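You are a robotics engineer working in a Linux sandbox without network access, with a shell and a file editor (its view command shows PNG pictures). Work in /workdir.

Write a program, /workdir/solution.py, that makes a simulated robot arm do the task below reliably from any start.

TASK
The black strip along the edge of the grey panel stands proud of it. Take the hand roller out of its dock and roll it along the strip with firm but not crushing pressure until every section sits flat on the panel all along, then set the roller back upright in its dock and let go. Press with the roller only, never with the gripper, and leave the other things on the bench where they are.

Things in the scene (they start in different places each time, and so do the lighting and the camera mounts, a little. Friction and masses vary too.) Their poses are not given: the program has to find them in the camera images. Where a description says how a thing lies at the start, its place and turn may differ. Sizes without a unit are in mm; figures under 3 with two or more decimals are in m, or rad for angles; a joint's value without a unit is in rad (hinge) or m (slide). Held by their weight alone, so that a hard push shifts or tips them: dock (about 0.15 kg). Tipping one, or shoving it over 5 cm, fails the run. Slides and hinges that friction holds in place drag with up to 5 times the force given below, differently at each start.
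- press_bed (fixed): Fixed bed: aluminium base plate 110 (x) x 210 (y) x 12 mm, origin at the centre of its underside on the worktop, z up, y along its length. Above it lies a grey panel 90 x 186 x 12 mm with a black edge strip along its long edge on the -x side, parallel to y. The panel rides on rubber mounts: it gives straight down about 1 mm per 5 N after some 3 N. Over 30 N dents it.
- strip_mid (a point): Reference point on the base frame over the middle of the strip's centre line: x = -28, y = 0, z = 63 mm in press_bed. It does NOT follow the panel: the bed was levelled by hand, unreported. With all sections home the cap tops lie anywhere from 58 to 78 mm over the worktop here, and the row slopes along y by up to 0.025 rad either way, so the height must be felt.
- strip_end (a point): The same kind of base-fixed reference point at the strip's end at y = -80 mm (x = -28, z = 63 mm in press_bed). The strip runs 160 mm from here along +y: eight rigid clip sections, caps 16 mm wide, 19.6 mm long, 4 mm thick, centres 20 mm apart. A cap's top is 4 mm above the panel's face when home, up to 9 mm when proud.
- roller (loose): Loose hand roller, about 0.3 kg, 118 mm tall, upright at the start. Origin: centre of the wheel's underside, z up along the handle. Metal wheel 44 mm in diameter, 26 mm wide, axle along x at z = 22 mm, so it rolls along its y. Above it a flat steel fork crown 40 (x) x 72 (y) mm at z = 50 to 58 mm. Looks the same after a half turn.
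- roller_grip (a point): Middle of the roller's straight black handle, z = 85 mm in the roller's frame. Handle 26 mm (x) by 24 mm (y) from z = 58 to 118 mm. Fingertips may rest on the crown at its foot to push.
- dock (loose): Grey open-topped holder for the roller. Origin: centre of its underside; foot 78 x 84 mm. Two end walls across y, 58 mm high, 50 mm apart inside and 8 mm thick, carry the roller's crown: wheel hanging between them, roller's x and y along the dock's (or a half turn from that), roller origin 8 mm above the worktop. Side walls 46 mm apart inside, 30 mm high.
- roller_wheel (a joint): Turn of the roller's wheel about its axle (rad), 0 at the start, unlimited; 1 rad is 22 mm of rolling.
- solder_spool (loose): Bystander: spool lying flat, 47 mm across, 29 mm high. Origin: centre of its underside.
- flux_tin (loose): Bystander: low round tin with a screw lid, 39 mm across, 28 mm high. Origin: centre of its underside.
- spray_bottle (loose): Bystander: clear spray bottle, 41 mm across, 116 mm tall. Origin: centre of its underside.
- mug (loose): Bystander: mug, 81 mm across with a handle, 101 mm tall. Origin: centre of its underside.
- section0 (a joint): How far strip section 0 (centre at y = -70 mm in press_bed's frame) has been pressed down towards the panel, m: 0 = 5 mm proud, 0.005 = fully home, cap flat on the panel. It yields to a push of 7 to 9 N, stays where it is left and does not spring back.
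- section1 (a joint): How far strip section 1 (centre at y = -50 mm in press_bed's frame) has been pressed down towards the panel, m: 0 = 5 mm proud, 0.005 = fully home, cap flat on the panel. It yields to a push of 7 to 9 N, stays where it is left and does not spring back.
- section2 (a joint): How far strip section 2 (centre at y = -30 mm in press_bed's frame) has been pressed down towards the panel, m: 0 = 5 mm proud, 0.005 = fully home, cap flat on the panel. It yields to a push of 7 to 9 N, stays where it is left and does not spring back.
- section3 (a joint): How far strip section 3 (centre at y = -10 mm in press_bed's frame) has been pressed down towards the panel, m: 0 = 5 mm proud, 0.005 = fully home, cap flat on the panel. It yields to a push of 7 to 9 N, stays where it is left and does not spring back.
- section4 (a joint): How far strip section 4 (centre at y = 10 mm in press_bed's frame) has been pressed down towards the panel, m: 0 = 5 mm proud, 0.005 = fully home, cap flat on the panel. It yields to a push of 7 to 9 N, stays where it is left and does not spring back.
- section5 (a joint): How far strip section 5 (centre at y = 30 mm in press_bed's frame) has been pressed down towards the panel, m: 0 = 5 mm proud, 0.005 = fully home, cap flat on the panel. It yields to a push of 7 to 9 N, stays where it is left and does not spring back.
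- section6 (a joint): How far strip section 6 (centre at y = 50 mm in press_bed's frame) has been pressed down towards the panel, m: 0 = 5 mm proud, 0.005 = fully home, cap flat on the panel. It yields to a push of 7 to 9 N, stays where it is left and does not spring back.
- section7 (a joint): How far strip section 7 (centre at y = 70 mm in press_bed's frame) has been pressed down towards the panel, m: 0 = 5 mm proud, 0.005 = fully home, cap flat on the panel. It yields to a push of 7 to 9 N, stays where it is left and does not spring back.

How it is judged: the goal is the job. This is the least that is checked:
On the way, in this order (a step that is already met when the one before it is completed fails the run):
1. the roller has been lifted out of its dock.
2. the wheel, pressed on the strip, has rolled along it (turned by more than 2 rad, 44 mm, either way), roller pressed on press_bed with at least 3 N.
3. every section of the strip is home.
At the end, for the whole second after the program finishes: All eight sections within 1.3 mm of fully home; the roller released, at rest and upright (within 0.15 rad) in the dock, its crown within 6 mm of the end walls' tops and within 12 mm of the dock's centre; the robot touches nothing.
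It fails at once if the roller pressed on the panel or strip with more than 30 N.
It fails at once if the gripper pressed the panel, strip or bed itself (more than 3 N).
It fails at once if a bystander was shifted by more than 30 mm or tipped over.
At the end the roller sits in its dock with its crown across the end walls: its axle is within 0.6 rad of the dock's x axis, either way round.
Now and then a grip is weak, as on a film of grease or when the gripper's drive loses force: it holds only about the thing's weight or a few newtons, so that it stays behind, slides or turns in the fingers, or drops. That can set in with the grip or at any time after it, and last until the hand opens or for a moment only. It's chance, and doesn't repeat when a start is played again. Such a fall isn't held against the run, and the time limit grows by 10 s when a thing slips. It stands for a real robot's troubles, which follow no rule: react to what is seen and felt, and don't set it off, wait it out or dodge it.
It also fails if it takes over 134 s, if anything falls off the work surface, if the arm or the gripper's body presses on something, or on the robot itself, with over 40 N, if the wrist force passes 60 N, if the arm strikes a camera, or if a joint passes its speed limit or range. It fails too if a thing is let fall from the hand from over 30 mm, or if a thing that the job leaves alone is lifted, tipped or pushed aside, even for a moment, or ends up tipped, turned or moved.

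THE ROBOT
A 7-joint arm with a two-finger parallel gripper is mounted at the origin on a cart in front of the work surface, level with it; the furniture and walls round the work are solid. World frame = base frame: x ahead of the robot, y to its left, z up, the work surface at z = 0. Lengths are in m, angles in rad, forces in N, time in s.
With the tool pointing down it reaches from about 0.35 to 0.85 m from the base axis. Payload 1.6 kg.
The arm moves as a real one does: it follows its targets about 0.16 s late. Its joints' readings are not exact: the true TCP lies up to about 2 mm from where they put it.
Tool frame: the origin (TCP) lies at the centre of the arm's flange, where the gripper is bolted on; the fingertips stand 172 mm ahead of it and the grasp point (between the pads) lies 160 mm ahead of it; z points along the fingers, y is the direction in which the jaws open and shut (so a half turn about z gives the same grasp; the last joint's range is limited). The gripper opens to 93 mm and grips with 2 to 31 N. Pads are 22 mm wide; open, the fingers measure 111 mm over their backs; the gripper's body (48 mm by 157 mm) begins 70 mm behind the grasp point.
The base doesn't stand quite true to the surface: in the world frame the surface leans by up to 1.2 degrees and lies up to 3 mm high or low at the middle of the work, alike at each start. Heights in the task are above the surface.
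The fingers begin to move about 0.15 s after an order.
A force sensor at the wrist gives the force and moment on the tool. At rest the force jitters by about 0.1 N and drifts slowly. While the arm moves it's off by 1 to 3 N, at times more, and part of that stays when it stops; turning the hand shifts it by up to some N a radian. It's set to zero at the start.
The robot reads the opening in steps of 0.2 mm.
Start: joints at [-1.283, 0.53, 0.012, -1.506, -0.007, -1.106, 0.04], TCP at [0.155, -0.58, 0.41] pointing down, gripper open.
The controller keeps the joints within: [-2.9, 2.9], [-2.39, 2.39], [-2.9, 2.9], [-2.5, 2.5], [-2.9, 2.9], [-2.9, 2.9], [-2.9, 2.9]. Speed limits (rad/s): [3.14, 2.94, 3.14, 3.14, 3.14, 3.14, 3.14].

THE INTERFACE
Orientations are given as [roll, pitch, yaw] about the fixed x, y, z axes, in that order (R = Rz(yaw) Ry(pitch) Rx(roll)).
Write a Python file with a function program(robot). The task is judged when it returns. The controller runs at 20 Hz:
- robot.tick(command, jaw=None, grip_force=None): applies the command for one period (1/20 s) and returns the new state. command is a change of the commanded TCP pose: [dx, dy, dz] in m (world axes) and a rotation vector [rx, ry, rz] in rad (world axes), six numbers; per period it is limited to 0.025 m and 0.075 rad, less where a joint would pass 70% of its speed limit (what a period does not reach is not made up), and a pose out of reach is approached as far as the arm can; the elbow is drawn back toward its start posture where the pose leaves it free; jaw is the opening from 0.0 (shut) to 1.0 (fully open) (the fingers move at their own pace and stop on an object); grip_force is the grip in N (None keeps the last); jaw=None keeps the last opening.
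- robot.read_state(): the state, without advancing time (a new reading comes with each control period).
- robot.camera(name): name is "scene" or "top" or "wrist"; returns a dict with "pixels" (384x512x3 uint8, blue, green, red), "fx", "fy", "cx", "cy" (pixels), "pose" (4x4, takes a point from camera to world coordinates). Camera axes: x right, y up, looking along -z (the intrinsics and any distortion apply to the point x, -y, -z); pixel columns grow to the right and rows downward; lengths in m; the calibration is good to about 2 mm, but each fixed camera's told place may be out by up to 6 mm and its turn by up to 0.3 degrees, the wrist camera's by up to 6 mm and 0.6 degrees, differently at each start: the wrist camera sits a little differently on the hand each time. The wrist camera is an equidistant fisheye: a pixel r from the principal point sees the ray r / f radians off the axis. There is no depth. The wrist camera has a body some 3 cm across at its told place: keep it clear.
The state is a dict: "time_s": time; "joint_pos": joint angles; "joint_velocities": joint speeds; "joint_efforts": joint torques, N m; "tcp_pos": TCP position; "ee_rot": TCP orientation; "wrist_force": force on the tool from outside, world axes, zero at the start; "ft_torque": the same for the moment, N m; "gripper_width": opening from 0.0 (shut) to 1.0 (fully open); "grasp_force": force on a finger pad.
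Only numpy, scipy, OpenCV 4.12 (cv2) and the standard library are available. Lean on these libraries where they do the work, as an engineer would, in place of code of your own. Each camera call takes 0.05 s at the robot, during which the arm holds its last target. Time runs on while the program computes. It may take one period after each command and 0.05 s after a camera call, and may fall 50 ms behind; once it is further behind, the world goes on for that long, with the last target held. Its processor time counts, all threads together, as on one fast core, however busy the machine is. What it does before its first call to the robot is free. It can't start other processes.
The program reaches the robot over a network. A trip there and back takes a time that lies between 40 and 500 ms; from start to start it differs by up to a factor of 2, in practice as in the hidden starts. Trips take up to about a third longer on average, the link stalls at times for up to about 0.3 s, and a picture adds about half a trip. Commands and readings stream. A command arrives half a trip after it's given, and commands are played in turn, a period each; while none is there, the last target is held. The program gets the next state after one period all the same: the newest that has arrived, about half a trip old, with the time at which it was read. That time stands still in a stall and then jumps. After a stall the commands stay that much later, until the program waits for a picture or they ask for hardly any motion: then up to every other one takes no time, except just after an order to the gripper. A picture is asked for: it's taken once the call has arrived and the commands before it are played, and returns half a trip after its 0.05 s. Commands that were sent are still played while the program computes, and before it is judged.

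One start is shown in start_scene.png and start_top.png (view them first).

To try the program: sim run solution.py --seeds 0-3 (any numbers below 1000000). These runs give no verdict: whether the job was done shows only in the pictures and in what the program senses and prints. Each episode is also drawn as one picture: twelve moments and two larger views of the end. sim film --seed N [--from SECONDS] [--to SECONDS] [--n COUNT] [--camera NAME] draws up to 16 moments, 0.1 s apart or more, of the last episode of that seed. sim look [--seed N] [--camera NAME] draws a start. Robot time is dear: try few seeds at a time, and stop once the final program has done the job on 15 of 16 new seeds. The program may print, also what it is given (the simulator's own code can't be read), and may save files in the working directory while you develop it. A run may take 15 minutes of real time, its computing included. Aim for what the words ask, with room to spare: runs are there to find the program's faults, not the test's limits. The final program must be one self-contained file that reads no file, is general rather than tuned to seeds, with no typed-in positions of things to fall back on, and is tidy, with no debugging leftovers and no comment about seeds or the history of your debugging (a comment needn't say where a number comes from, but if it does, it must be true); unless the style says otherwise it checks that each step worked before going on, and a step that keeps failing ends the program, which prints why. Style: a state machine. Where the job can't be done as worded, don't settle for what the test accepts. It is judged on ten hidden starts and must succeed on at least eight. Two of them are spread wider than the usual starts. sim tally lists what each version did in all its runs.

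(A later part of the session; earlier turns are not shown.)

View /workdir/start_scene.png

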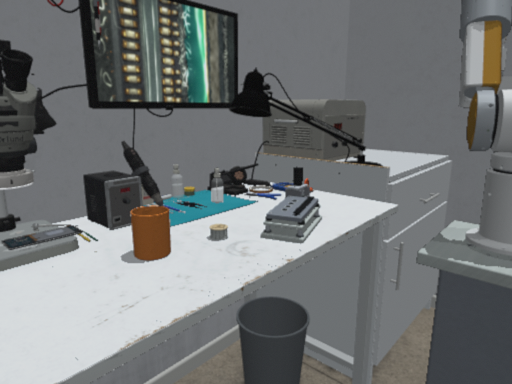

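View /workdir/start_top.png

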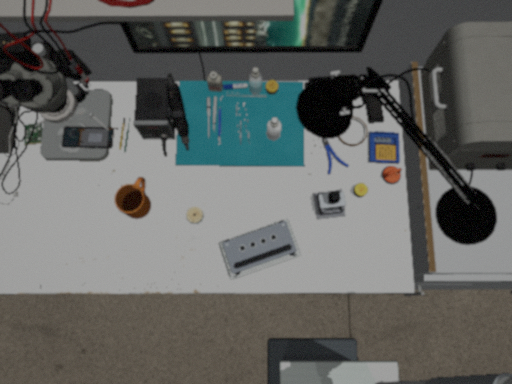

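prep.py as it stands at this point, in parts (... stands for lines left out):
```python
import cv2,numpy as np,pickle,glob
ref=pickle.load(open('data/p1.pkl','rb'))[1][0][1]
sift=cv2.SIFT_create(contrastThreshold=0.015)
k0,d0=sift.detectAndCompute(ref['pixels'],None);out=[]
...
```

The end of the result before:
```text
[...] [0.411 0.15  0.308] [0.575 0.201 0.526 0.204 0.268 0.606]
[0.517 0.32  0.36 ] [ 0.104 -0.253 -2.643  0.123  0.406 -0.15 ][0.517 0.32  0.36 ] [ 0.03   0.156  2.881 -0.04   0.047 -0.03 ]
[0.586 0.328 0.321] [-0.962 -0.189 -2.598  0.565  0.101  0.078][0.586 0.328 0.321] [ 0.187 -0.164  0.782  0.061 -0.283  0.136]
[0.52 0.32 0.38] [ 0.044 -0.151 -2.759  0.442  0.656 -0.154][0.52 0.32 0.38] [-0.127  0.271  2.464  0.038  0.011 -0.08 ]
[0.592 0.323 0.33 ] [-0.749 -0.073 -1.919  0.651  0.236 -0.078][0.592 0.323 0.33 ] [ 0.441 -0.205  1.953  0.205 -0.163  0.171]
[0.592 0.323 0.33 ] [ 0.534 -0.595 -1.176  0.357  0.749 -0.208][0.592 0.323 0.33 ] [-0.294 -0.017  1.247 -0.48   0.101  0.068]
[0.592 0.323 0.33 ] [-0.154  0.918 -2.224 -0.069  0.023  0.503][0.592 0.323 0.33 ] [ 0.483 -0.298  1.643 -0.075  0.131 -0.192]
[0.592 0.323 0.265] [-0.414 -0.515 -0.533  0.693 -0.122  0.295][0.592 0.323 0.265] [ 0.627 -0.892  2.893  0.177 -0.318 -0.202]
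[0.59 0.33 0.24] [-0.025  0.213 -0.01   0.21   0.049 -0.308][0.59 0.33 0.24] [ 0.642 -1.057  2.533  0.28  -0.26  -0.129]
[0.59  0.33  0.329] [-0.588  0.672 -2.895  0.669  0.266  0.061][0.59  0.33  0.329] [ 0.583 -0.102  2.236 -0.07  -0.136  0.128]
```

```bash
cd /workdir; cat > t6.py <<'E'
from dbg import *
import solution
from scipy.optimize import minimize
def hs(opening):
    half = opening / MM / 2
    hand = Shape().box((-24, 24), (-80, 80), (0, 90))
    for side in (-1, 1):
        hand.box((-10, 10), sorted(side * (half + np.array([0.5, 10]))), (90, 172))
        hand.box((-14, 14), sorted(side * (half + np.array([0.5, 40]))), (90, 105))
    return hand
solution.hand_shape=hs
d,V=load(0);J=d['job']
log,pics=pickle.load(open('data/p1.pkl','rb'))
W=[View(c,pose(s['tcp_pos'],s['ee_rot']),s['gripper_width']*0.093) if n=='wrist' else View(c) for n,c,s in pics]
# per-edge offsets
import collections
vs=V[4:6]+W[6:10]+W[12:13]+V[6:7]
H=Shape().box((-13,13),(-12,12),(58,118),'dark',2);C=Shape().box((-20,20),(-36,36),(50,58),'top',2).box((-13,13),(-12,12),(58,118))
F=Shape().box((-39,39),(-42,42),(0,3),'top',2)
ims=[]
for v in vs:
    x=fit(lambda x:[(v,J['mount'],[(C,J['roller']@twist(x))])],[.002,.002,.002]+[.001]*3,(2,2,2));T=J['roller']@twist(x);print('crown',x[:3]*1e3)
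    p,px,n,s=v.edges(H,T,J['mount']);o,w=v.match(px,n,s,3)
    g=collections.defaultdict(list)
    for a,b,c in zip(p*1e3,o,w):
        if c>.5: g[tuple(int(round(q)) if abs(abs(q)-m)<.01 or (k==2 and abs(q-58)<.01) else '.' for k,(q,m) in enumerate(zip(a,(13,12,118))))].append(b)
    print({k:round(float(np.median(b)),1) for k,b in g.items()})
    ims.append(overlay(v,J['mount'],[(H,T),(C,T),(DOCK,T@inv(SEAT))],640,8))
ims.append(overlay(V[12],J['mount'],[(H,T),(C,T),(DOCK,T@inv(SEAT))],640,8))
sheet(ims)
E
python3 t6.py
```

View /workdir/m.png

```text
crown [-0.277 -0.315 -1.596]
{('.', -12, 118): 1.2, ('.', 12, 58): 0.3, (-13, '.', 118): -1.0, (13, '.', 118): 0.5, (-13, 12, '.'): 0.0, (13, 12, '.'): 0.7}
crown [-0.16   1.047  0.485]
{('.', -12, 118): 1.6, ('.', 12, 58): -1.3, (13, '.', 58): -0.2, (-13, '.', 118): -1.2, (-13, 12, '.'): -1.3, (13, -12, '.'): 1.0}
crown [-0.289  0.001 -1.632]
{('.', -12, 118): 0.8, ('.', 12, 58): 0.0, (-13, '.', 118): -1.2, (13, '.', 118): 0.4, (-13, 12, '.'): -0.3, (13, 12, '.'): 0.5}
crown [-0.095  0.698  0.515]
{('.', -12, 118): 1.1, ('.', 12, 58): -1.0, (13, '.', 58): -0.8, (-13, '.', 118): -1.0, (-13, 12, '.'): -0.5, (13, -12, '.'): 0.3}
crown [ 0.049 -0.431 -1.265]
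{('.', -12, 118): 0.5, ('.', 12, 58): -2.1, (-13, '.', 118): -1.2, (13, '.', 118): 0.8, (-13, 12, '.'): -0.9, (13, 12, '.'): 0.8}
crown [ 0.169  0.287 -0.242]
{('.', -12, 58): -2.3, ('.', 12, 118): -0.2, (13, '.', 58): -0.5, (-13, '.', 118): -0.5, (-13, -12, '.'): -1.2, (13, 12, '.'): -0.2}
crown [-0.346 -0.369 -0.43 ]
{('.', -12, 118): 0.8, ('.', 12, 58): -0.7, (13, '.', 58): -2.3, (-13, '.', 118): -0.3, (-13, 12, '.'): -0.4, (13, -12, '.'): 0.0}
crown [-0.05   0.378 -0.023]
{('.', -12, 118): 0.5, ('.', 12, 58): -1.9, (13, '.', 58): -2.5, (13, -12, '.'): 0.2}
```

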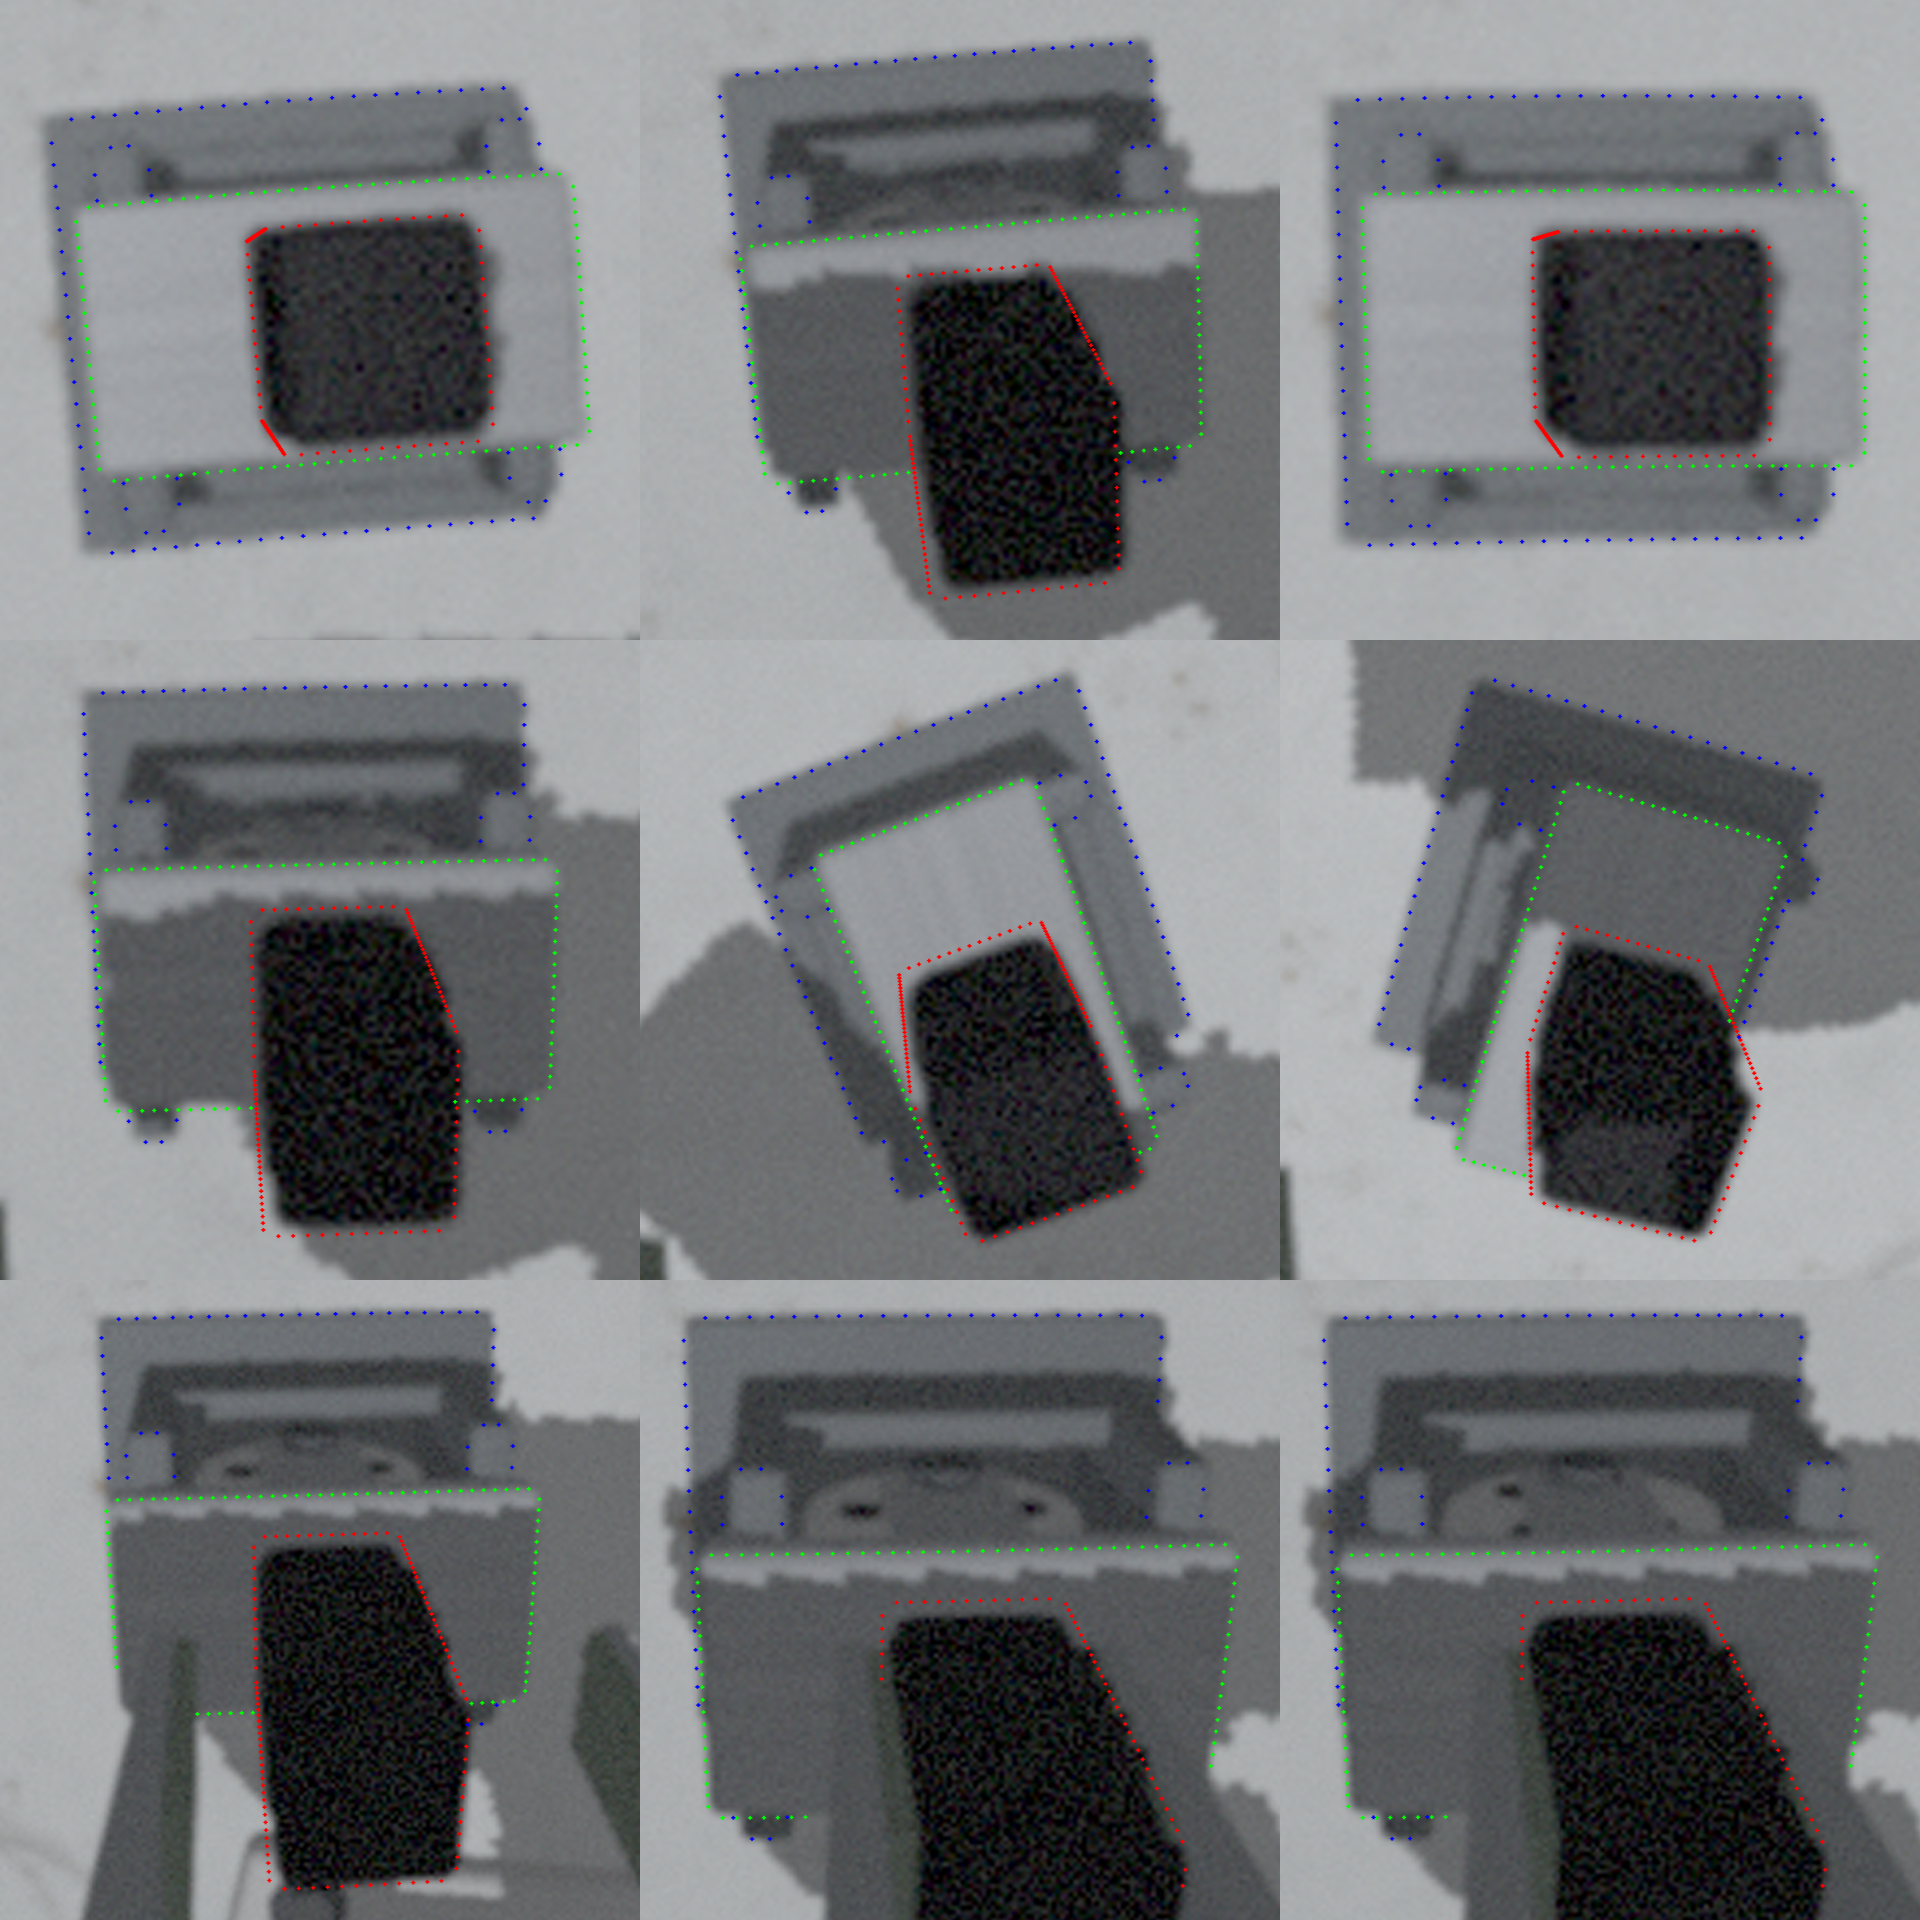

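```bash
cd /workdir; python3 - <<'E'
s=open('solution.py').read()
s=s.replace("from scipy.spatial","from scipy.optimize import least_squares\nfrom scipy.spatial")
s=s.replace("y, 1.5)","y, 2.7)")
s=s.replace('''    hand = Shape().box((-30, 30), (-85, 85), (0, 95))
    for side in (-1, 1):
        hand.box((-13, 13), sorted(side * (half + np.array([-1.5, 12]))), (90, 175))
        hand.box((-17, 17), sorted(side * (half + np.array([-1.5, 40]))), (90, 115))
''','''    hand = Shape().box((-24, 24), (-80, 80), (0, 90))
    for side in (-1, 1):
        hand.box((-10, 10), sorted(side * (half + np.array([0.5, 10]))), (90, 172))
        hand.box((-14, 14), sorted(side * (half + np.array([0.5, 40]))), (90, 105))
''').replace("Generous outline","Outline")
s=s.replace('box((-13, 13), (-12, 12), (58, 118), "dark", 3)','box((-12.4, 12.4), (-11.6, 11.6), (59.5, 118), "dark", 3)')
s=s.replace('(0, 3), "top")','(0, 4), "top")').replace("(3, 58)","(4, 58)").replace("(3, 30)","(4, 30)")
s=s.replace('''def fit(scenes, spread, reaches=(4, 3, 2, 2)):''','''def fit(scenes, spread, start=0.0, reaches=(4, 3, 2, 2)):''').replace("u = np.zeros(len(spread))\n    for reach","u = start / spread\n    for reach")
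a=s.index("GRIP = 31.0");b=s.index("# ---------------------------------------------------------------- geometry")
s=s[:a]+'''GRIP = 31.0
JAW_APPROACH = 50 * MM
TIP_GAP = 4 * MM                # between the fingertips and the crown when gripping
SLIP = 2.5 * MM                 # a greater shift of the roller in the hand means a weak grip
CARRY_HEIGHT = 0.125            # of the wheel's underside: clear of the bed, the dock and the bystanders

PANEL_PRELOAD, PANEL_STIFFNESS = 3.0, 4.7 / MM
ARM_STIFFNESS = 15 / MM
ROLL_FORCES = (18.0, 18.0, 21.0, 24.0, 24.0)    # one for each pass
ROLL_END = 72 * MM              # the wheel turns back this far from the strip's middle
ROLL_SPEED = 25 * MM


'''+s[b:]
s=s.replace('''# ---------------------------------------------------------------- the arm
''','''def survey_fit(panel_views, dock_views, panel, dock):
    """Refines the rough poses, and the wrist camera's mounting, on all the wrist pictures at once.
    Returns the worst picture's score, the mounting and the poses of the panel, the dock and the roller."""
    guesses = [panel @ turn(yaw) for yaw in np.linspace(-0.1, 0.1, 7)]
    _, panel = search(panel_views[0], EYE, [(PANEL, EYE)], guesses, square(21 * MM, 1.5 * MM))
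    seen = [view.project(search(view, EYE, [(PANEL, EYE)], [panel], square(18 * MM, 1.2 * MM))[1][:3, 3], EYE)
            for view in panel_views]
    spread = np.array([4 * MM] * 3 + [0.007] * 3 + [0.02] * 3 + [0.02, 0.02, 0.05])

    def centre_misses(x):
        centre = (panel @ twist(x[6:]))[:3, 3]
        return np.r_[x / spread, np.ravel([view.project(centre, twist(x[:6])) for view in panel_views]) - np.ravel(seen)]

    def panel_scenes(x):
        return [(view, twist(x[:6]), [(PANEL, panel @ twist(x[6:12]))]) for view in panel_views]

    x = fit(panel_scenes, spread, least_squares(centre_misses, np.zeros(12), x_scale=spread).x, (6, 4, 3, 2))
    dock = find_docked(dock_views, twist(x[:6]), dock)

    def scenes(x):
        return panel_scenes(x) + docked_scenes(dock_views, twist(x[:6]), dock, x[12:])

    fitted = scenes(fit(scenes, np.r_[spread, DOCKED_SPREAD], np.r_[x, np.zeros(len(DOCKED_SPREAD))]))
    (_, mount, [(_, panel)]), (_, _, [(_, roller), (_, dock)]) = fitted[0], fitted[-1]
    return worst_score(fitted), mount, panel, dock, roller


DOCKED_SPREAD = np.array([0.01, 0.01, 0.01, 0.01, 0.01, 0.1, 2 * MM, 2 * MM, 0.03])


def docked_scenes(views, mount, dock, x):
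    """Scenes for fit(): x moves the dock, and the roller within its play."""
    dock = dock @ twist(x[:6])
    roller = dock @ SEAT @ twist([x[6], x[7], 0, 0, 0, x[8]])
    return [(view, mount, [(ROLLER, roller), (DOCK, dock)]) for view in views]


def find_docked(views, mount, dock):
    """Grid search for the dock with the roller in it, near a guess."""
    guesses = [dock @ turn(yaw) for yaw in np.linspace(-0.2, 0.2, 9)]
    _, dock = search(views[0], mount, DOCKED, guesses, square(20 * MM, 1.25 * MM))
    _, dock = search(views[-1], mount, DOCKED, [dock], grid((-3 * MM, 3 * MM), (-3 * MM, 3 * MM), (-12 * MM, 12 * MM), MM))
    return level(dock)


def worst_score(scenes):
    return min(view.score(shape, T, mount, others) for view, mount, things in scenes
               for shape, T, others in each_with_rest(things))


def find_held(view, mount):
    """Finds the roller between the fingers, where it can slide and swing about the jaws' axis.
    Returns a score and its pose in the tool frame."""
    nominal = view.tool @ inv(GRASP)
    pads = shift(z=0.075)
    shifts = grid((-5 * MM, 5 * MM), (0, 0), (-5 * MM, 5 * MM), 0.7 * MM) @ nominal[:3, :3].T
    found = []
    for swing in (0, -0.15, 0.15, -0.3, 0.3):
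        guesses = [nominal @ pads @ pose(rpy=(0, swing, 0)) @ inv(pads) @ shift(z=-slid) for slid in np.arange(0, 50, 10) * MM]
        score, roller = search(view, mount, [(ROLLER, EYE)], guesses, shifts)
        found.append((score - 0.1 * (swing != 0), roller @ pads))       # it hangs plumb unless plainly not
    _, handle = max(found, key=lambda option: option[0])

    def scenes(x):
        return [(view, mount, [(ROLLER, handle @ twist(x) @ inv(pads))])]

    fitted = scenes(fit(scenes, [2 * MM, MM, 2 * MM, 0.005, 0.01, 0.005], reaches=(3, 2, 2)))
    return worst_score(fitted), inv(view.tool) @ fitted[0][2][0][1]


# ---------------------------------------------------------------- the arm
''')
s=s.replace('''    def settle(self):''','''    def feel(self, goal, speed, limit):
        """Moves towards the goal until the force has changed by the limit, and then returns to
        where that happened. Returns whether it did."""
        before = self.force
        targets = self.path([goal], speed, ramp=0.2)
        for step in range(len(targets) + 40):
            self.tick(targets[min(step, len(targets) - 1)])
            if np.linalg.norm(self.force - before) > limit:
                self.move(self.tool, speed=0.2, ramp=0.1)
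                return True
            if step >= len(targets) and np.linalg.norm(between(self.tool, goal)[:3]) < 0.7 * MM:
                break
        return False

    def settle(self):''')
a=s.index("    def settle(self):");b=s.index("    def mean_force")
s=s[:a]+'''    def settle(self):
        """Waits until the readings show the arm at rest on its target; returns whether they do."""
        return self.wait_for(lambda: np.linalg.norm(between(self.tool, self.target)[:3]) < 2 * MM
                             and np.abs(self.state["joint_velocities"]).max() < 0.02)

'''+s[b:]
s=s.replace('''    def jaws(self, opening):
        self.tick(jaw=opening / JAW_SPAN, grip_force=GRIP)
''','''    def open(self):
        self.tick(jaw=JAW_APPROACH / JAW_SPAN, grip_force=GRIP)
        return self.wait_for(lambda: self.opening > JAW_APPROACH - 3 * MM)

    def close(self):
        """Closes the jaws; returns whether they grip the handle firmly."""
        self.tick(jaw=0.0, grip_force=GRIP)
        return self.wait_for(lambda: self.firm, 2.5)
''').replace('''    def tick(self, target=None''','''    @property
    def holding(self):
        return abs(self.opening - HANDLE_WIDTH) < 5 * MM

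    @property
    def firm(self):
        return self.holding and self.state["grasp_force"] > 0.6 * GRIP

    def tick(self, target=None''')
a=s.index("class Job:")
s=s[:a]+'''class Job:
    """Each state is a method that does one step, checks it and returns the next state."""

    def __init__(self, robot):
        self.robot = robot
        self.arm = Arm(robot)
        self.failures = {}
        self.mount = EYE
        self.panel = self.dock = self.roller = None     # poses in the world; the roller's when docked
        self.in_hand = inv(GRASP)                       # the roller's pose in the tool frame
        self.along = 0.0                                # the wheel's place along the strip
        self.surface = 0.0                              # height of the unloaded caps over the panel's face
        self.tare = np.zeros(3)
        self.passes = 0
        self.yielded = False                            # whether sections have been felt to give way
        self.flat = False

    def run(self):
        state = self.survey
        try:
            while state:
                self.say(state.__name__)
                state = state()
        except GiveUp as reason:
            self.say(f"giving up: {reason}")

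    def say(self, text):
        print(f"{self.arm.state['time_s']:6.1f} s  {text}")

    def retry(self, state, problem, tries=3):
        """Goes on with a state that mends the problem, unless the problem keeps coming back."""
        self.failures[problem] = self.failures.get(problem, 0) + 1
        if self.failures[problem] >= tries:
            raise GiveUp(problem)
        self.say(problem)
        return state

    # -- finding things

    def survey(self):
        view = View(self.robot.camera("top"))
        score, self.panel = spot_panel(view)
        if score < 0.6:
            return self.retry(self.survey, "the bed is not to be seen from above")
        score, self.dock = spot_dock(view, self.panel)
        if score < 0.28:
            return self.retry(self.survey, "the docked roller is not to be seen from above")
        return self.approach

    def approach(self):
        """Swings over to the bench on a tight arc about the base, inside the furniture at its side."""
        start = self.arm.target
        first, last = (np.arctan2(T[1, 3], T[0, 3]) for T in (start, self.panel))
        arc = [turn(bearing) @ shift(0.42, 0, start[2, 3]) @ DOWN for bearing in np.linspace(first + 0.3, last - 0.3, 5)]
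        self.arm.move(*arc, speed=0.4, ramp=0.7)
        return self.inspect

    def look_at(self, place, yaw, pitch, back, distance):
        self.arm.move(place @ pose(rpy=(0, pitch, yaw)) @ shift(-back, 0, distance) @ DOWN)
        return self.arm.look()

    def look_at_dock(self):
        return [self.look_at(level(self.dock), 0, 0, back, height) for back, height in ((0.08, 0.36), (0.01, 0.33))]

    def inspect(self):
        """Looks at the bed with the hand turned and tilted in different ways, then at the dock."""
        x, y, z = self.panel[:3, 3]
        aim = shift(min(x, 0.55), y, z)     # no further out than need be: there is clutter at the back
        panel_views = [self.look_at(aim, *stance) for stance in
                       ((-0.8, 0, 0.04, 0.28), (0, -0.45, 0.03, 0.29), (0.9, 0, 0.04, 0.28))]
        score, *found = survey_fit(panel_views, self.look_at_dock(), self.panel, self.dock)
        if score < 0.15:
            return self.retry(self.inspect, "the wrist pictures do not fit the bed and the docked roller")
        self.mount, self.panel, self.dock, self.roller = found
        self.say(f"score {score:.2f} mount {np.round(between(EYE, self.mount) * 1e3, 1)} panel {np.round(between(EYE, self.panel) * 1e3, 1)}") #DBG
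        self.say(f"dock {np.round(between(EYE, self.dock) * 1e3, 1)} roller {np.round(between(EYE, inv(self.dock) @ self.roller) * 1e3, 1)}") #DBG
        return self.grasp

    def check_hand(self):
        """Looks at the held roller. Returns how far it has shifted in the hand, or None if it is gone."""
        self.view = self.arm.look()
        if not self.arm.holding:
            return None
        score, in_hand = find_held(self.view, self.mount)
        self.say(f"held {score:.2f} {np.round(between(EYE, GRASP @ in_hand) * 1e3, 1)} F {np.round(self.arm.force, 1)} grip {self.arm.state['grasp_force']:.1f} {self.arm.opening * 1e3:.1f}") #DBG
        slid = np.linalg.norm(between(self.in_hand, in_hand)[:3])
        self.in_hand = in_hand
        return slid

    def hand_for(self, roller):
        """The tool's pose, pointing down, that brings the wheel's underside to that of the given roller pose."""
        tool = level(roller) @ GRASP
        return shift(*(roller[:3, 3] - (tool @ self.in_hand)[:3, 3])) @ tool

    def carry(self, roller):
        """Lifts the roller to carrying height and takes it over the given pose."""
        high = self.hand_for(at_height(roller, CARRY_HEIGHT))
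        self.arm.move(at_height(self.arm.target, high[2, 3]), high, speed=0.22)

    # -- taking the roller

    def grasp(self):
        arm = self.arm
        grip = level(self.roller) @ GRASP
        arm.tick(jaw=JAW_APPROACH / JAW_SPAN, grip_force=GRIP)
        arm.move(shift(z=0.07) @ grip)
        arm.move(shift(z=0.012) @ grip, speed=0.1)
        if not arm.settle() or arm.feel(grip, 0.015, 5.0) or not arm.close():
            return self.retry(self.release, "the handle was not gripped", 4)
        self.in_hand = inv(GRASP)
        return self.lift

    def lift(self):
        """Raises the roller a little, so that the dock still holds it if the fingers do not."""
        arm = self.arm
        arm.move(shift(z=0.015) @ arm.target, speed=0.05)
        arm.hold(0.2)
        slid = self.check_hand()
        if slid is None or slid > 1.5 * SLIP or not arm.firm:
            return self.retry(self.seat, "the roller slipped as it was lifted", 5)
        return self.carry_out

    # -- on the strip

    def on_strip(self, height):
        """The roller's pose with its underside at this height over the panel's face."""
        return self.panel @ shift(STRIP_X, self.along, height)

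    def wheel(self):
        """Where the readings put the wheel's underside in the panel's frame."""
        return (inv(self.panel) @ self.arm.tool @ self.in_hand)[:3, 3]

    def load(self):
        """The force of the strip on the wheel, in the panel's frame."""
        return (self.arm.force - self.tare) @ self.panel[:3, :3]

    def bear(self, force, gain=0.12):
        """One period of pressing. Each reading of height and force tells where the unloaded surface
        lies, however late it arrives; the target is set as far below that as the force needs."""
        if self.arm.fresh:
            sag = max(self.load()[2] - PANEL_PRELOAD, 0) / PANEL_STIFFNESS
            self.surface += gain * (self.wheel()[2] + sag - self.surface)
        height = self.surface - (force - PANEL_PRELOAD) / PANEL_STIFFNESS - force / ARM_STIFFNESS
        self.arm.tick(self.hand_for(self.on_strip(height)))

    def bear_until(self, force, seconds=8.0):
        """Presses in place until the force is reached; returns whether it was."""
        for _ in range(round(seconds / PERIOD)):
            self.bear(force, 0.3)
            if abs(self.load()[2] - force) < 0.15 * force:
                return True
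        return False

    def carry_out(self):
        self.along = np.copysign(ROLL_END, apply(inv(self.panel), self.dock[:3, 3])[1])
        self.carry(self.on_strip(0))
        return self.touch_down

    def touch_down(self):
        arm = self.arm
        slid = self.check_hand()
        if slid is None:
            return self.rescue
        weak = slid > SLIP or not arm.firm
        arm.move(self.hand_for(self.on_strip(CAP_PROUD + 8 * MM)), speed=0.08)
        arm.settle()
        self.tare = arm.mean_force()
        if not self.land():
            return self.retry(self.touch_down, "the wheel did not find the strip")
        return self.retry(self.regrip, "the roller slipped on its way to the strip") if weak else self.press

    def land(self):
        """Lowers the wheel until it meets the strip; returns whether it has."""
        tips_limit = self.on_strip(CAP_HOME - 10 * MM) @ shift(z=CROWN_TOP + FINGERTIPS)
        if not self.arm.feel(at_height(self.hand_for(self.on_strip(0)), tips_limit[2, 3]), 5 * MM, 4.0):
            return False
        self.arm.settle()
        self.surface = self.wheel()[2] + max(self.load()[2] - PANEL_PRELOAD, 0) / PANEL_STIFFNESS
        self.say(f"touch {self.surface * 1e3:.1f}") #DBG
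        return True

    def press(self):
        if not self.bear_until(ROLL_FORCES[self.passes]):
            return self.retry(self.regrip, "the pressure does not build up")
        self.say(f"pressed {self.surface * 1e3:.1f}") #DBG
        return self.roll

    def roll(self):
        """One pass along the strip. A proud section holds the wheel back as it is pressed down, or lifts
        it if it does not yield: the strip is flat once a pass under full pressure feels neither."""
        arm, force = self.arm, ROLL_FORCES[self.passes]
        start, way = self.along, -np.sign(self.along)
        felt = []
        for step in range(round((2 * ROLL_END / ROLL_SPEED + 3) / PERIOD)):
            self.along = np.clip(start + way * ROLL_SPEED * PERIOD * step, -ROLL_END, ROLL_END)
            self.bear(force)
            _, along, height = self.wheel()
            _, drag, load = self.load()
            if way * along > ROLL_END - 2 * MM:
                break
            if arm.fresh and abs(along - start) > 3 * MM:
                felt.append((along, -way * drag, load, height + (load - PANEL_PRELOAD) / PANEL_STIFFNESS))
        else:
            return self.retry(self.regrip, "the wheel did not reach the strip's end")
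        self.passes += 1
        along, drag, load, surface = np.transpose(felt)
        bump = drag.max() - np.percentile(drag, 20)
        waviness = np.ptp(surface - np.polyval(np.polyfit(along, surface, 1), along))
        self.say(f"pass {self.passes}: {load.min():.0f} to {load.max():.0f} N, bumps {bump:.1f} N, "
                 f"waviness {waviness / MM:.1f} mm, caps {surface.mean() / MM:.1f} mm over the panel")
        self.flat = self.yielded and bump < 2.0 and waviness < 1.0 * MM and load.min() > 0.7 * force
        self.yielded |= bump > 3.0
        return self.lift_off if self.flat or self.passes == len(ROLL_FORCES) else self.roll

    def regrip(self):
        """Renews the grip while the roller stands on the strip: the fingers slide down the handle until
        their tips hold the crown down, and open and close there."""
        arm = self.arm
        arm.tick(grip_force=2.0)
        seated = inv(shift(z=-TIP_GAP) @ GRASP)
        if not self.land() or not self.bear_until(10.0):
            return self.retry(self.regrip, "the fingertips did not find the crown")
        arm.open()
        firm = arm.close()
        self.in_hand = seated
        if self.check_hand() is None:
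            return self.rescue
        self.surface = self.wheel()[2] + max(self.load()[2] - PANEL_PRELOAD, 0) / PANEL_STIFFNESS
        if not firm:
            return self.retry(self.regrip, "the new grip is weak")
        return self.lift_off if self.flat else self.press

    def lift_off(self):
        """Raises the roller a little, so that the strip still bears it if the fingers do not."""
        arm = self.arm
        slid = self.check_hand()
        if slid is not None and slid < SLIP and arm.firm:
            arm.move(self.hand_for(self.on_strip(self.surface + 8 * MM)), speed=0.04)
            arm.hold(0.2)
            slid = self.check_hand()
        if slid is None:
            return self.rescue
        if slid > SLIP or not arm.firm:
            return self.retry(self.regrip, "the roller slipped on the strip", 4)
        return self.carry_back

    # -- putting the roller back

    def carry_back(self):
        self.carry(self.dock)
        return self.insert

    def insert(self):
        arm = self.arm
        if self.check_hand() is None:
            return self.rescue
        view, held = self.view, [(ROLLER, self.view.tool @ self.in_hand)]
        score, dock = search(view, self.mount, [(DOCK, EYE)], [self.dock @ turn(yaw) for yaw in np.linspace(-0.1, 0.1, 5)],
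                             square(10 * MM, MM)) if False else (0, self.dock)
        seat = self.dock @ SEAT
        arm.move(self.hand_for(shift(z=0.058) @ seat), speed=0.12)
        if arm.feel(self.hand_for(shift(z=0.008) @ seat), 0.035, 8.0):
            self.carry(self.dock)
            return self.retry(self.insert, "the roller met the dock's walls")
        return self.seat

    def seat(self):
        """Lowers the roller until the dock carries it."""
        arm = self.arm
        seat = self.dock @ SEAT
        arm.move(self.hand_for(shift(z=2 * MM) @ seat), speed=0.03)
        arm.settle()
        touched = arm.feel(self.hand_for(shift(z=-4 * MM) @ seat), 1.5 * MM, 2.0)
        self.say(f"seat {touched} {(inv(seat) @ arm.target @ self.in_hand)[:3, 3] * 1e3}") #DBG
        return self.release

    def release(self):
        arm = self.arm
        if not arm.open():
            return self.retry(self.release, "the hand does not open")
        arm.move(shift(z=0.075) @ arm.target, speed=0.12)
        return self.verify

    def verify(self):
        views = self.look_at_dock()
        dock = find_docked(views, self.mount, self.dock)
        fitted = docked_scenes(views, self.mount, dock, fit(lambda x: docked_scenes(views, self.mount, dock, x), DOCKED_SPREAD))
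        _, _, [(_, roller), (_, dock)] = fitted[0]
        self.say(f"score {worst_score(fitted):.2f} dock moved {np.round(between(self.dock, dock) * 1e3, 1)} roller {np.round(between(EYE, inv(dock) @ roller) * 1e3, 1)}") #DBG
        if worst_score(fitted) < 0.15:
            return self.rescue
        self.roller, self.dock = roller, dock
        if self.flat:
            return self.done
        if self.passes == len(ROLL_FORCES):
            raise GiveUp("the strip does not go flat under the greatest safe pressure")
        return self.grasp

    def rescue(self):
        raise GiveUp("the roller has been dropped")

    def done(self):
        self.say("the strip is flat and the roller is back in its dock")


def program(robot):
    Job(robot).run()
'''
open('solution.py','w').write(s)
E
./dev.sh 1-4
```

```text
seed 1: ran (66.81 s, 0.52 s of it while the program computed)
  peaks (forces smoothed over 0.04 s; joint_speed as a share of its limit): {'wrist_N': 17.42, 'joint_speed': 0.49}
  printed:
       0.0 s  survey
       0.0 s  approach
       3.1 s  inspect
      14.4 s  score 0.54 mount [ 3.   1.3  0.5  5.7 -2.1 -5.7] panel [543.1 256.6  71.7  17.9   5.8 136.5]
      14.4 s  dock [463.  473.6   1.8   6.7   8.6 -70. ] roller [ 0.1 -0.5  8.  -0.  -0.   0.8]
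      14.4 s  grasp
      19.0 s  lift
      20.9 s  held 0.61 [ 0.1  0.  -1.7  1.8  0.1 -0.2] F [ 0.6  1.3 -2.7] grip 30.9 23.9
      20.9 s  carry_out
      22.5 s  touch_down
      23.6 s  held 0.62 [ 0.5  0.2 -1.2  2.3 -0.2 -0.5] F [ 0.6  2.  -2.3] grip 30.9 23.9
      28.4 s  touch 6.9
      28.4 s  press
      34.9 s  pressed 2.4
      34.9 s  roll
      41.4 s  pass 1: 16 to 18 N, bumps 9.1 N, waviness 0.3 mm, caps 2.8 mm over the panel
      41.4 s  roll
      47.8 s  pass 2: 14 to 16 N, bumps 0.7 N, waviness 0.2 mm, caps 2.7 mm over the panel
      47.8 s  lift_off
      48.7 s  held 0.60 [ 0.2  0.3 -1.2  1.5  0.6  0.4] F [ 0.3  1.4 12.3] grip 30.9 23.9
      50.6 s  held 0.61 [-0.   0.1 -1.9  2.6  1.   0.4] F [ 0.1  1.6 -2. ] grip 30.9 23.9
      50.6 s  carry_back
      52.0 s  insert
      52.9 s  held 0.58 [-0.1  0.1 -1.2  0.8 -0.9 -1. ] F [ 0.3  1.7 -2.4] grip 30.9 23.9
      56.0 s  seat
      60.0 s  seat True [ 0.14340573  0.02108026 -1.04112248]
      60.0 s  release
      61.8 s  verify
      65.2 s  score 0.50 dock moved [ 0.  -0.4 -0.4 -1.9 -2.   3.6] roller [ 0.8  1.1  8.   0.  -0.  -4.2]
      65.2 s  done
      65.2 s  the strip is flat and the roller is back in its dock
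    REC /workdir/data/r597793345214.pkl
seed 2: ran (63.27 s, 0.57 s of it while the program computed)
  peaks (forces smoothed over 0.04 s; joint_speed as a share of its limit): {'wrist_N': 17.84, 'joint_speed': 0.47}
  printed:
       0.0 s  survey
       0.0 s  approach
       2.9 s  inspect
      14.1 s  score 0.56 mount [-1.5  2.6  2.1  5.6  3.8  0.6] panel [573.8 134.1  52.6   3.5  -0.6 173.6]
      14.1 s  dock [ 556.2  379.    -0.8    6.9   10.  -358.4] roller [-0.1 -0.3  8.   0.  -0.  -4.2]
      14.1 s  grasp
      18.5 s  lift
      20.4 s  held 0.56 [ 0.2  0.7 -0.6  2.   1.6 -0.5] F [-0.2  0.3 -3.2] grip 30.9 23.9
      20.4 s  carry_out
      22.1 s  touch_down
      23.0 s  held 0.62 [ 0.9  0.5  0.   0.5 -1.4 -1.3] F [-0.2  0.6 -2.7] grip 30.9 23.9
      28.4 s  touch 7.0
      28.4 s  press
      31.5 s  pressed 3.2
      31.5 s  roll
      37.9 s  pass 1: 15 to 18 N, bumps 8.1 N, waviness 0.3 mm, caps 3.5 mm over the panel
      37.9 s  roll
      44.3 s  pass 2: 14 to 16 N, bumps 1.0 N, waviness 0.3 mm, caps 3.5 mm over the panel
      44.3 s  lift_off
      45.1 s  held 0.61 [ 0.2  0.6 -0.8  1.4 -0.3 -0. ] F [-0.7  0.3 11.7] grip 30.9 23.9
      47.1 s  held 0.61 [ 0.1  0.7 -1.1  1.8  0.3 -0.1] F [-0.2  0.7 -3.2] grip 30.9 23.9
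      47.1 s  carry_back
      48.7 s  insert
      49.5 s  held 0.55 [-0.2  0.4 -0.6  0.7 -0.2 -0.8] F [ 0.1  0.1 -3.4] grip 30.9 23.9
      52.6 s  seat
      56.5 s  seat True [ 0.12993834  0.02829073 -0.72627942]
      56.5 s  release
      58.3 s  verify
      61.6 s  score 0.56 dock moved [ 0.   0.  -0.2 -1.3 -2.6 -2.7] roller [ 0.9  0.6  8.  -0.   0.  -1.6]
      61.6 s  done
      61.6 s  the strip is flat and the roller is back in its dock
    REC /workdir/data/r597713639389.pkl
seed 3: ran (75.48 s, 0.67 s of it while the program computed)
  peaks (forces smoothed over 0.04 s; joint_speed as a share of its limit): {'wrist_N': 18.56, 'joint_speed': 0.56}
  printed:
       0.0 s  survey
       0.0 s  approach
       2.9 s  inspect
      13.4 s  score 0.49 mount [-0.7  0.5 -1.9  1.6 -0.9 -5.6] panel [ 489.9  134.1   65.6    9.6   11.  -141.1]
      13.4 s  dock [ 606.   378.7    1.5   10.7   -1.6 -278.9] roller [ 1.   0.2  8.   0.   0.  -0.5]
      13.4 s  grasp
      17.7 s  lift
      19.4 s  held 0.48 [-1.3  0.1 -3.7  1.2  0.8 -0.4] F [-0.5  0.2 -3. ] grip 30.9 23.9
      19.4 s  the roller slipped as it was lifted
      19.4 s  seat
      24.7 s  seat False [-5.14707454e-04 -4.31111276e-02 -3.99976764e+00]
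      24.7 s  release
      26.4 s  verify
      29.5 s  score 0.51 dock moved [-0.5  0.1 -1.8 -0.   2.4  1.8] roller [ 1.6  1.1  8.  -0.  -0.  -6. ]
      29.5 s  grasp
      33.5 s  lift
      35.3 s  held 0.49 [-0.8  0.2 -1.5  2.6  1.5 -0.6] F [-0.4 -0.1 -3.2] grip 30.9 23.9
      35.3 s  carry_out
      37.2 s  touch_down
      38.1 s  held 0.49 [-0.6 -0.1 -1.7  1.8  0.9 -0.6] F [-0.6 -0.  -3. ] grip 30.9 23.9
      42.8 s  touch 6.1
      42.8 s  press
      44.5 s  pressed 2.0
      44.5 s  roll
      50.8 s  pass 1: 17 to 19 N, bumps 9.1 N, waviness 0.3 mm, caps 2.4 mm over the panel
      50.8 s  roll
      57.0 s  pass 2: 15 to 18 N, bumps 0.7 N, waviness 0.3 mm, caps 2.3 mm over the panel
      57.0 s  lift_off
      57.8 s  held 0.47 [-0.9 -0.1 -2.   0.8  0.6 -0.5] F [-1.2 -0.2 13.5] grip 30.9 23.9
      59.6 s  held 0.49 [-0.8 -0.  -2.   1.7  0.5 -0.7] F [-0.5 -0.  -2.8] grip 30.9 23.9
      59.6 s  carry_back
      61.3 s  insert
      62.1 s  held 0.44 [ 1.4 -0.1 -1.5  0.5 -1.  -0.1] F [-0.4 -0.1 -2.9] grip 30.9 23.9
      65.1 s  seat
      69.2 s  seat True [ 0.14403421  0.0027341  -1.41500257]
      69.2 s  release
      70.9 s  verify
      73.9 s  score 0.44 dock moved [ 0.4 -0.   2.6 -2.8 -8.1  3.4] roller [-0.2  1.6  8.  -0.  -0.  -8.3]
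      73.9 s  done
      73.9 s  the strip is flat and the roller is back in its dock
    REC /workdir/data/r607406018051.pkl
seed 4: ran (60.37 s, 0.53 s of it while the program computed)
  peaks (forces smoothed over 0.04 s; joint_speed as a share of its limit): {'wrist_N': 17.5, 'joint_speed': 0.52}
  printed:
       0.0 s  survey
       0.0 s  approach
       2.8 s  inspect
      13.4 s  score 0.53 mount [-0.6 -3.1  4.8  4.2  0.1 -6.3] panel [ 512.7  131.5   56.1   14.9    6.4 -255.1]
      13.4 s  dock [ 523.9  380.2    0.6    8.5    3.8 -259.4] roller [ 0.6 -0.2  8.   0.   0.  -0.9]
      13.4 s  grasp
      17.5 s  lift
      19.3 s  held 0.58 [ 0.2  0.2 -1.8  1.3  0.3 -0.5] F [ 0.8 -0.3 -2.8] grip 30.9 23.9
      19.3 s  carry_out
      21.0 s  touch_down
      21.7 s  held 0.62 [ 0.2  0.6 -1.9  0.6 -1.  -0.2] F [ 1.   0.1 -2.6] grip 30.9 23.9
      26.6 s  touch 6.1
      26.6 s  press
      29.6 s  pressed 1.7
      29.6 s  roll
      36.0 s  pass 1: 16 to 18 N, bumps 8.9 N, waviness 0.4 mm, caps 2.0 mm over the panel
      36.0 s  roll
      42.4 s  pass 2: 15 to 17 N, bumps 0.8 N, waviness 0.3 mm, caps 2.0 mm over the panel
      42.4 s  lift_off
      43.1 s  held 0.61 [ 0.5  0.2 -1.2  1.8  0.2 -0.1] F [ 1.4 -0.7 12.9] grip 30.9 23.9
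      44.8 s  held 0.59 [ 0.4  0.3 -1.6  1.4 -0.3  0.2] F [ 1.1 -0.1 -2.9] grip 30.9 23.9
      44.8 s  carry_back
      46.3 s  insert
      47.2 s  held 0.63 [ 0.5 -0.1 -1.6  1.4  0.6 -0.7] F [ 0.9 -0.8 -2.7] grip 30.9 23.9
      50.1 s  seat
      54.1 s  seat True [ 0.01682244 -0.08632973 -1.53439365]
      54.1 s  release
      55.8 s  verify
      58.8 s  score 0.57 dock moved [-0.1  0.2  0.8  1.4  1.2  0.7] roller [ 0.1  1.4  8.   0.   0.  -2.2]
      58.8 s  done
      58.8 s  the strip is flat and the roller is back in its dock
    REC /workdir/data/r594623597363.pkl
seed 1 drawn, picture: /workdir/pics/film_8_1.png
seed 2 drawn, picture: /workdir/pics/film_8_2.png
seed 3 drawn, picture: /workdir/pics/film_8_3.png
seed 4 drawn, picture: /workdir/pics/film_8_4.png
4 run
```

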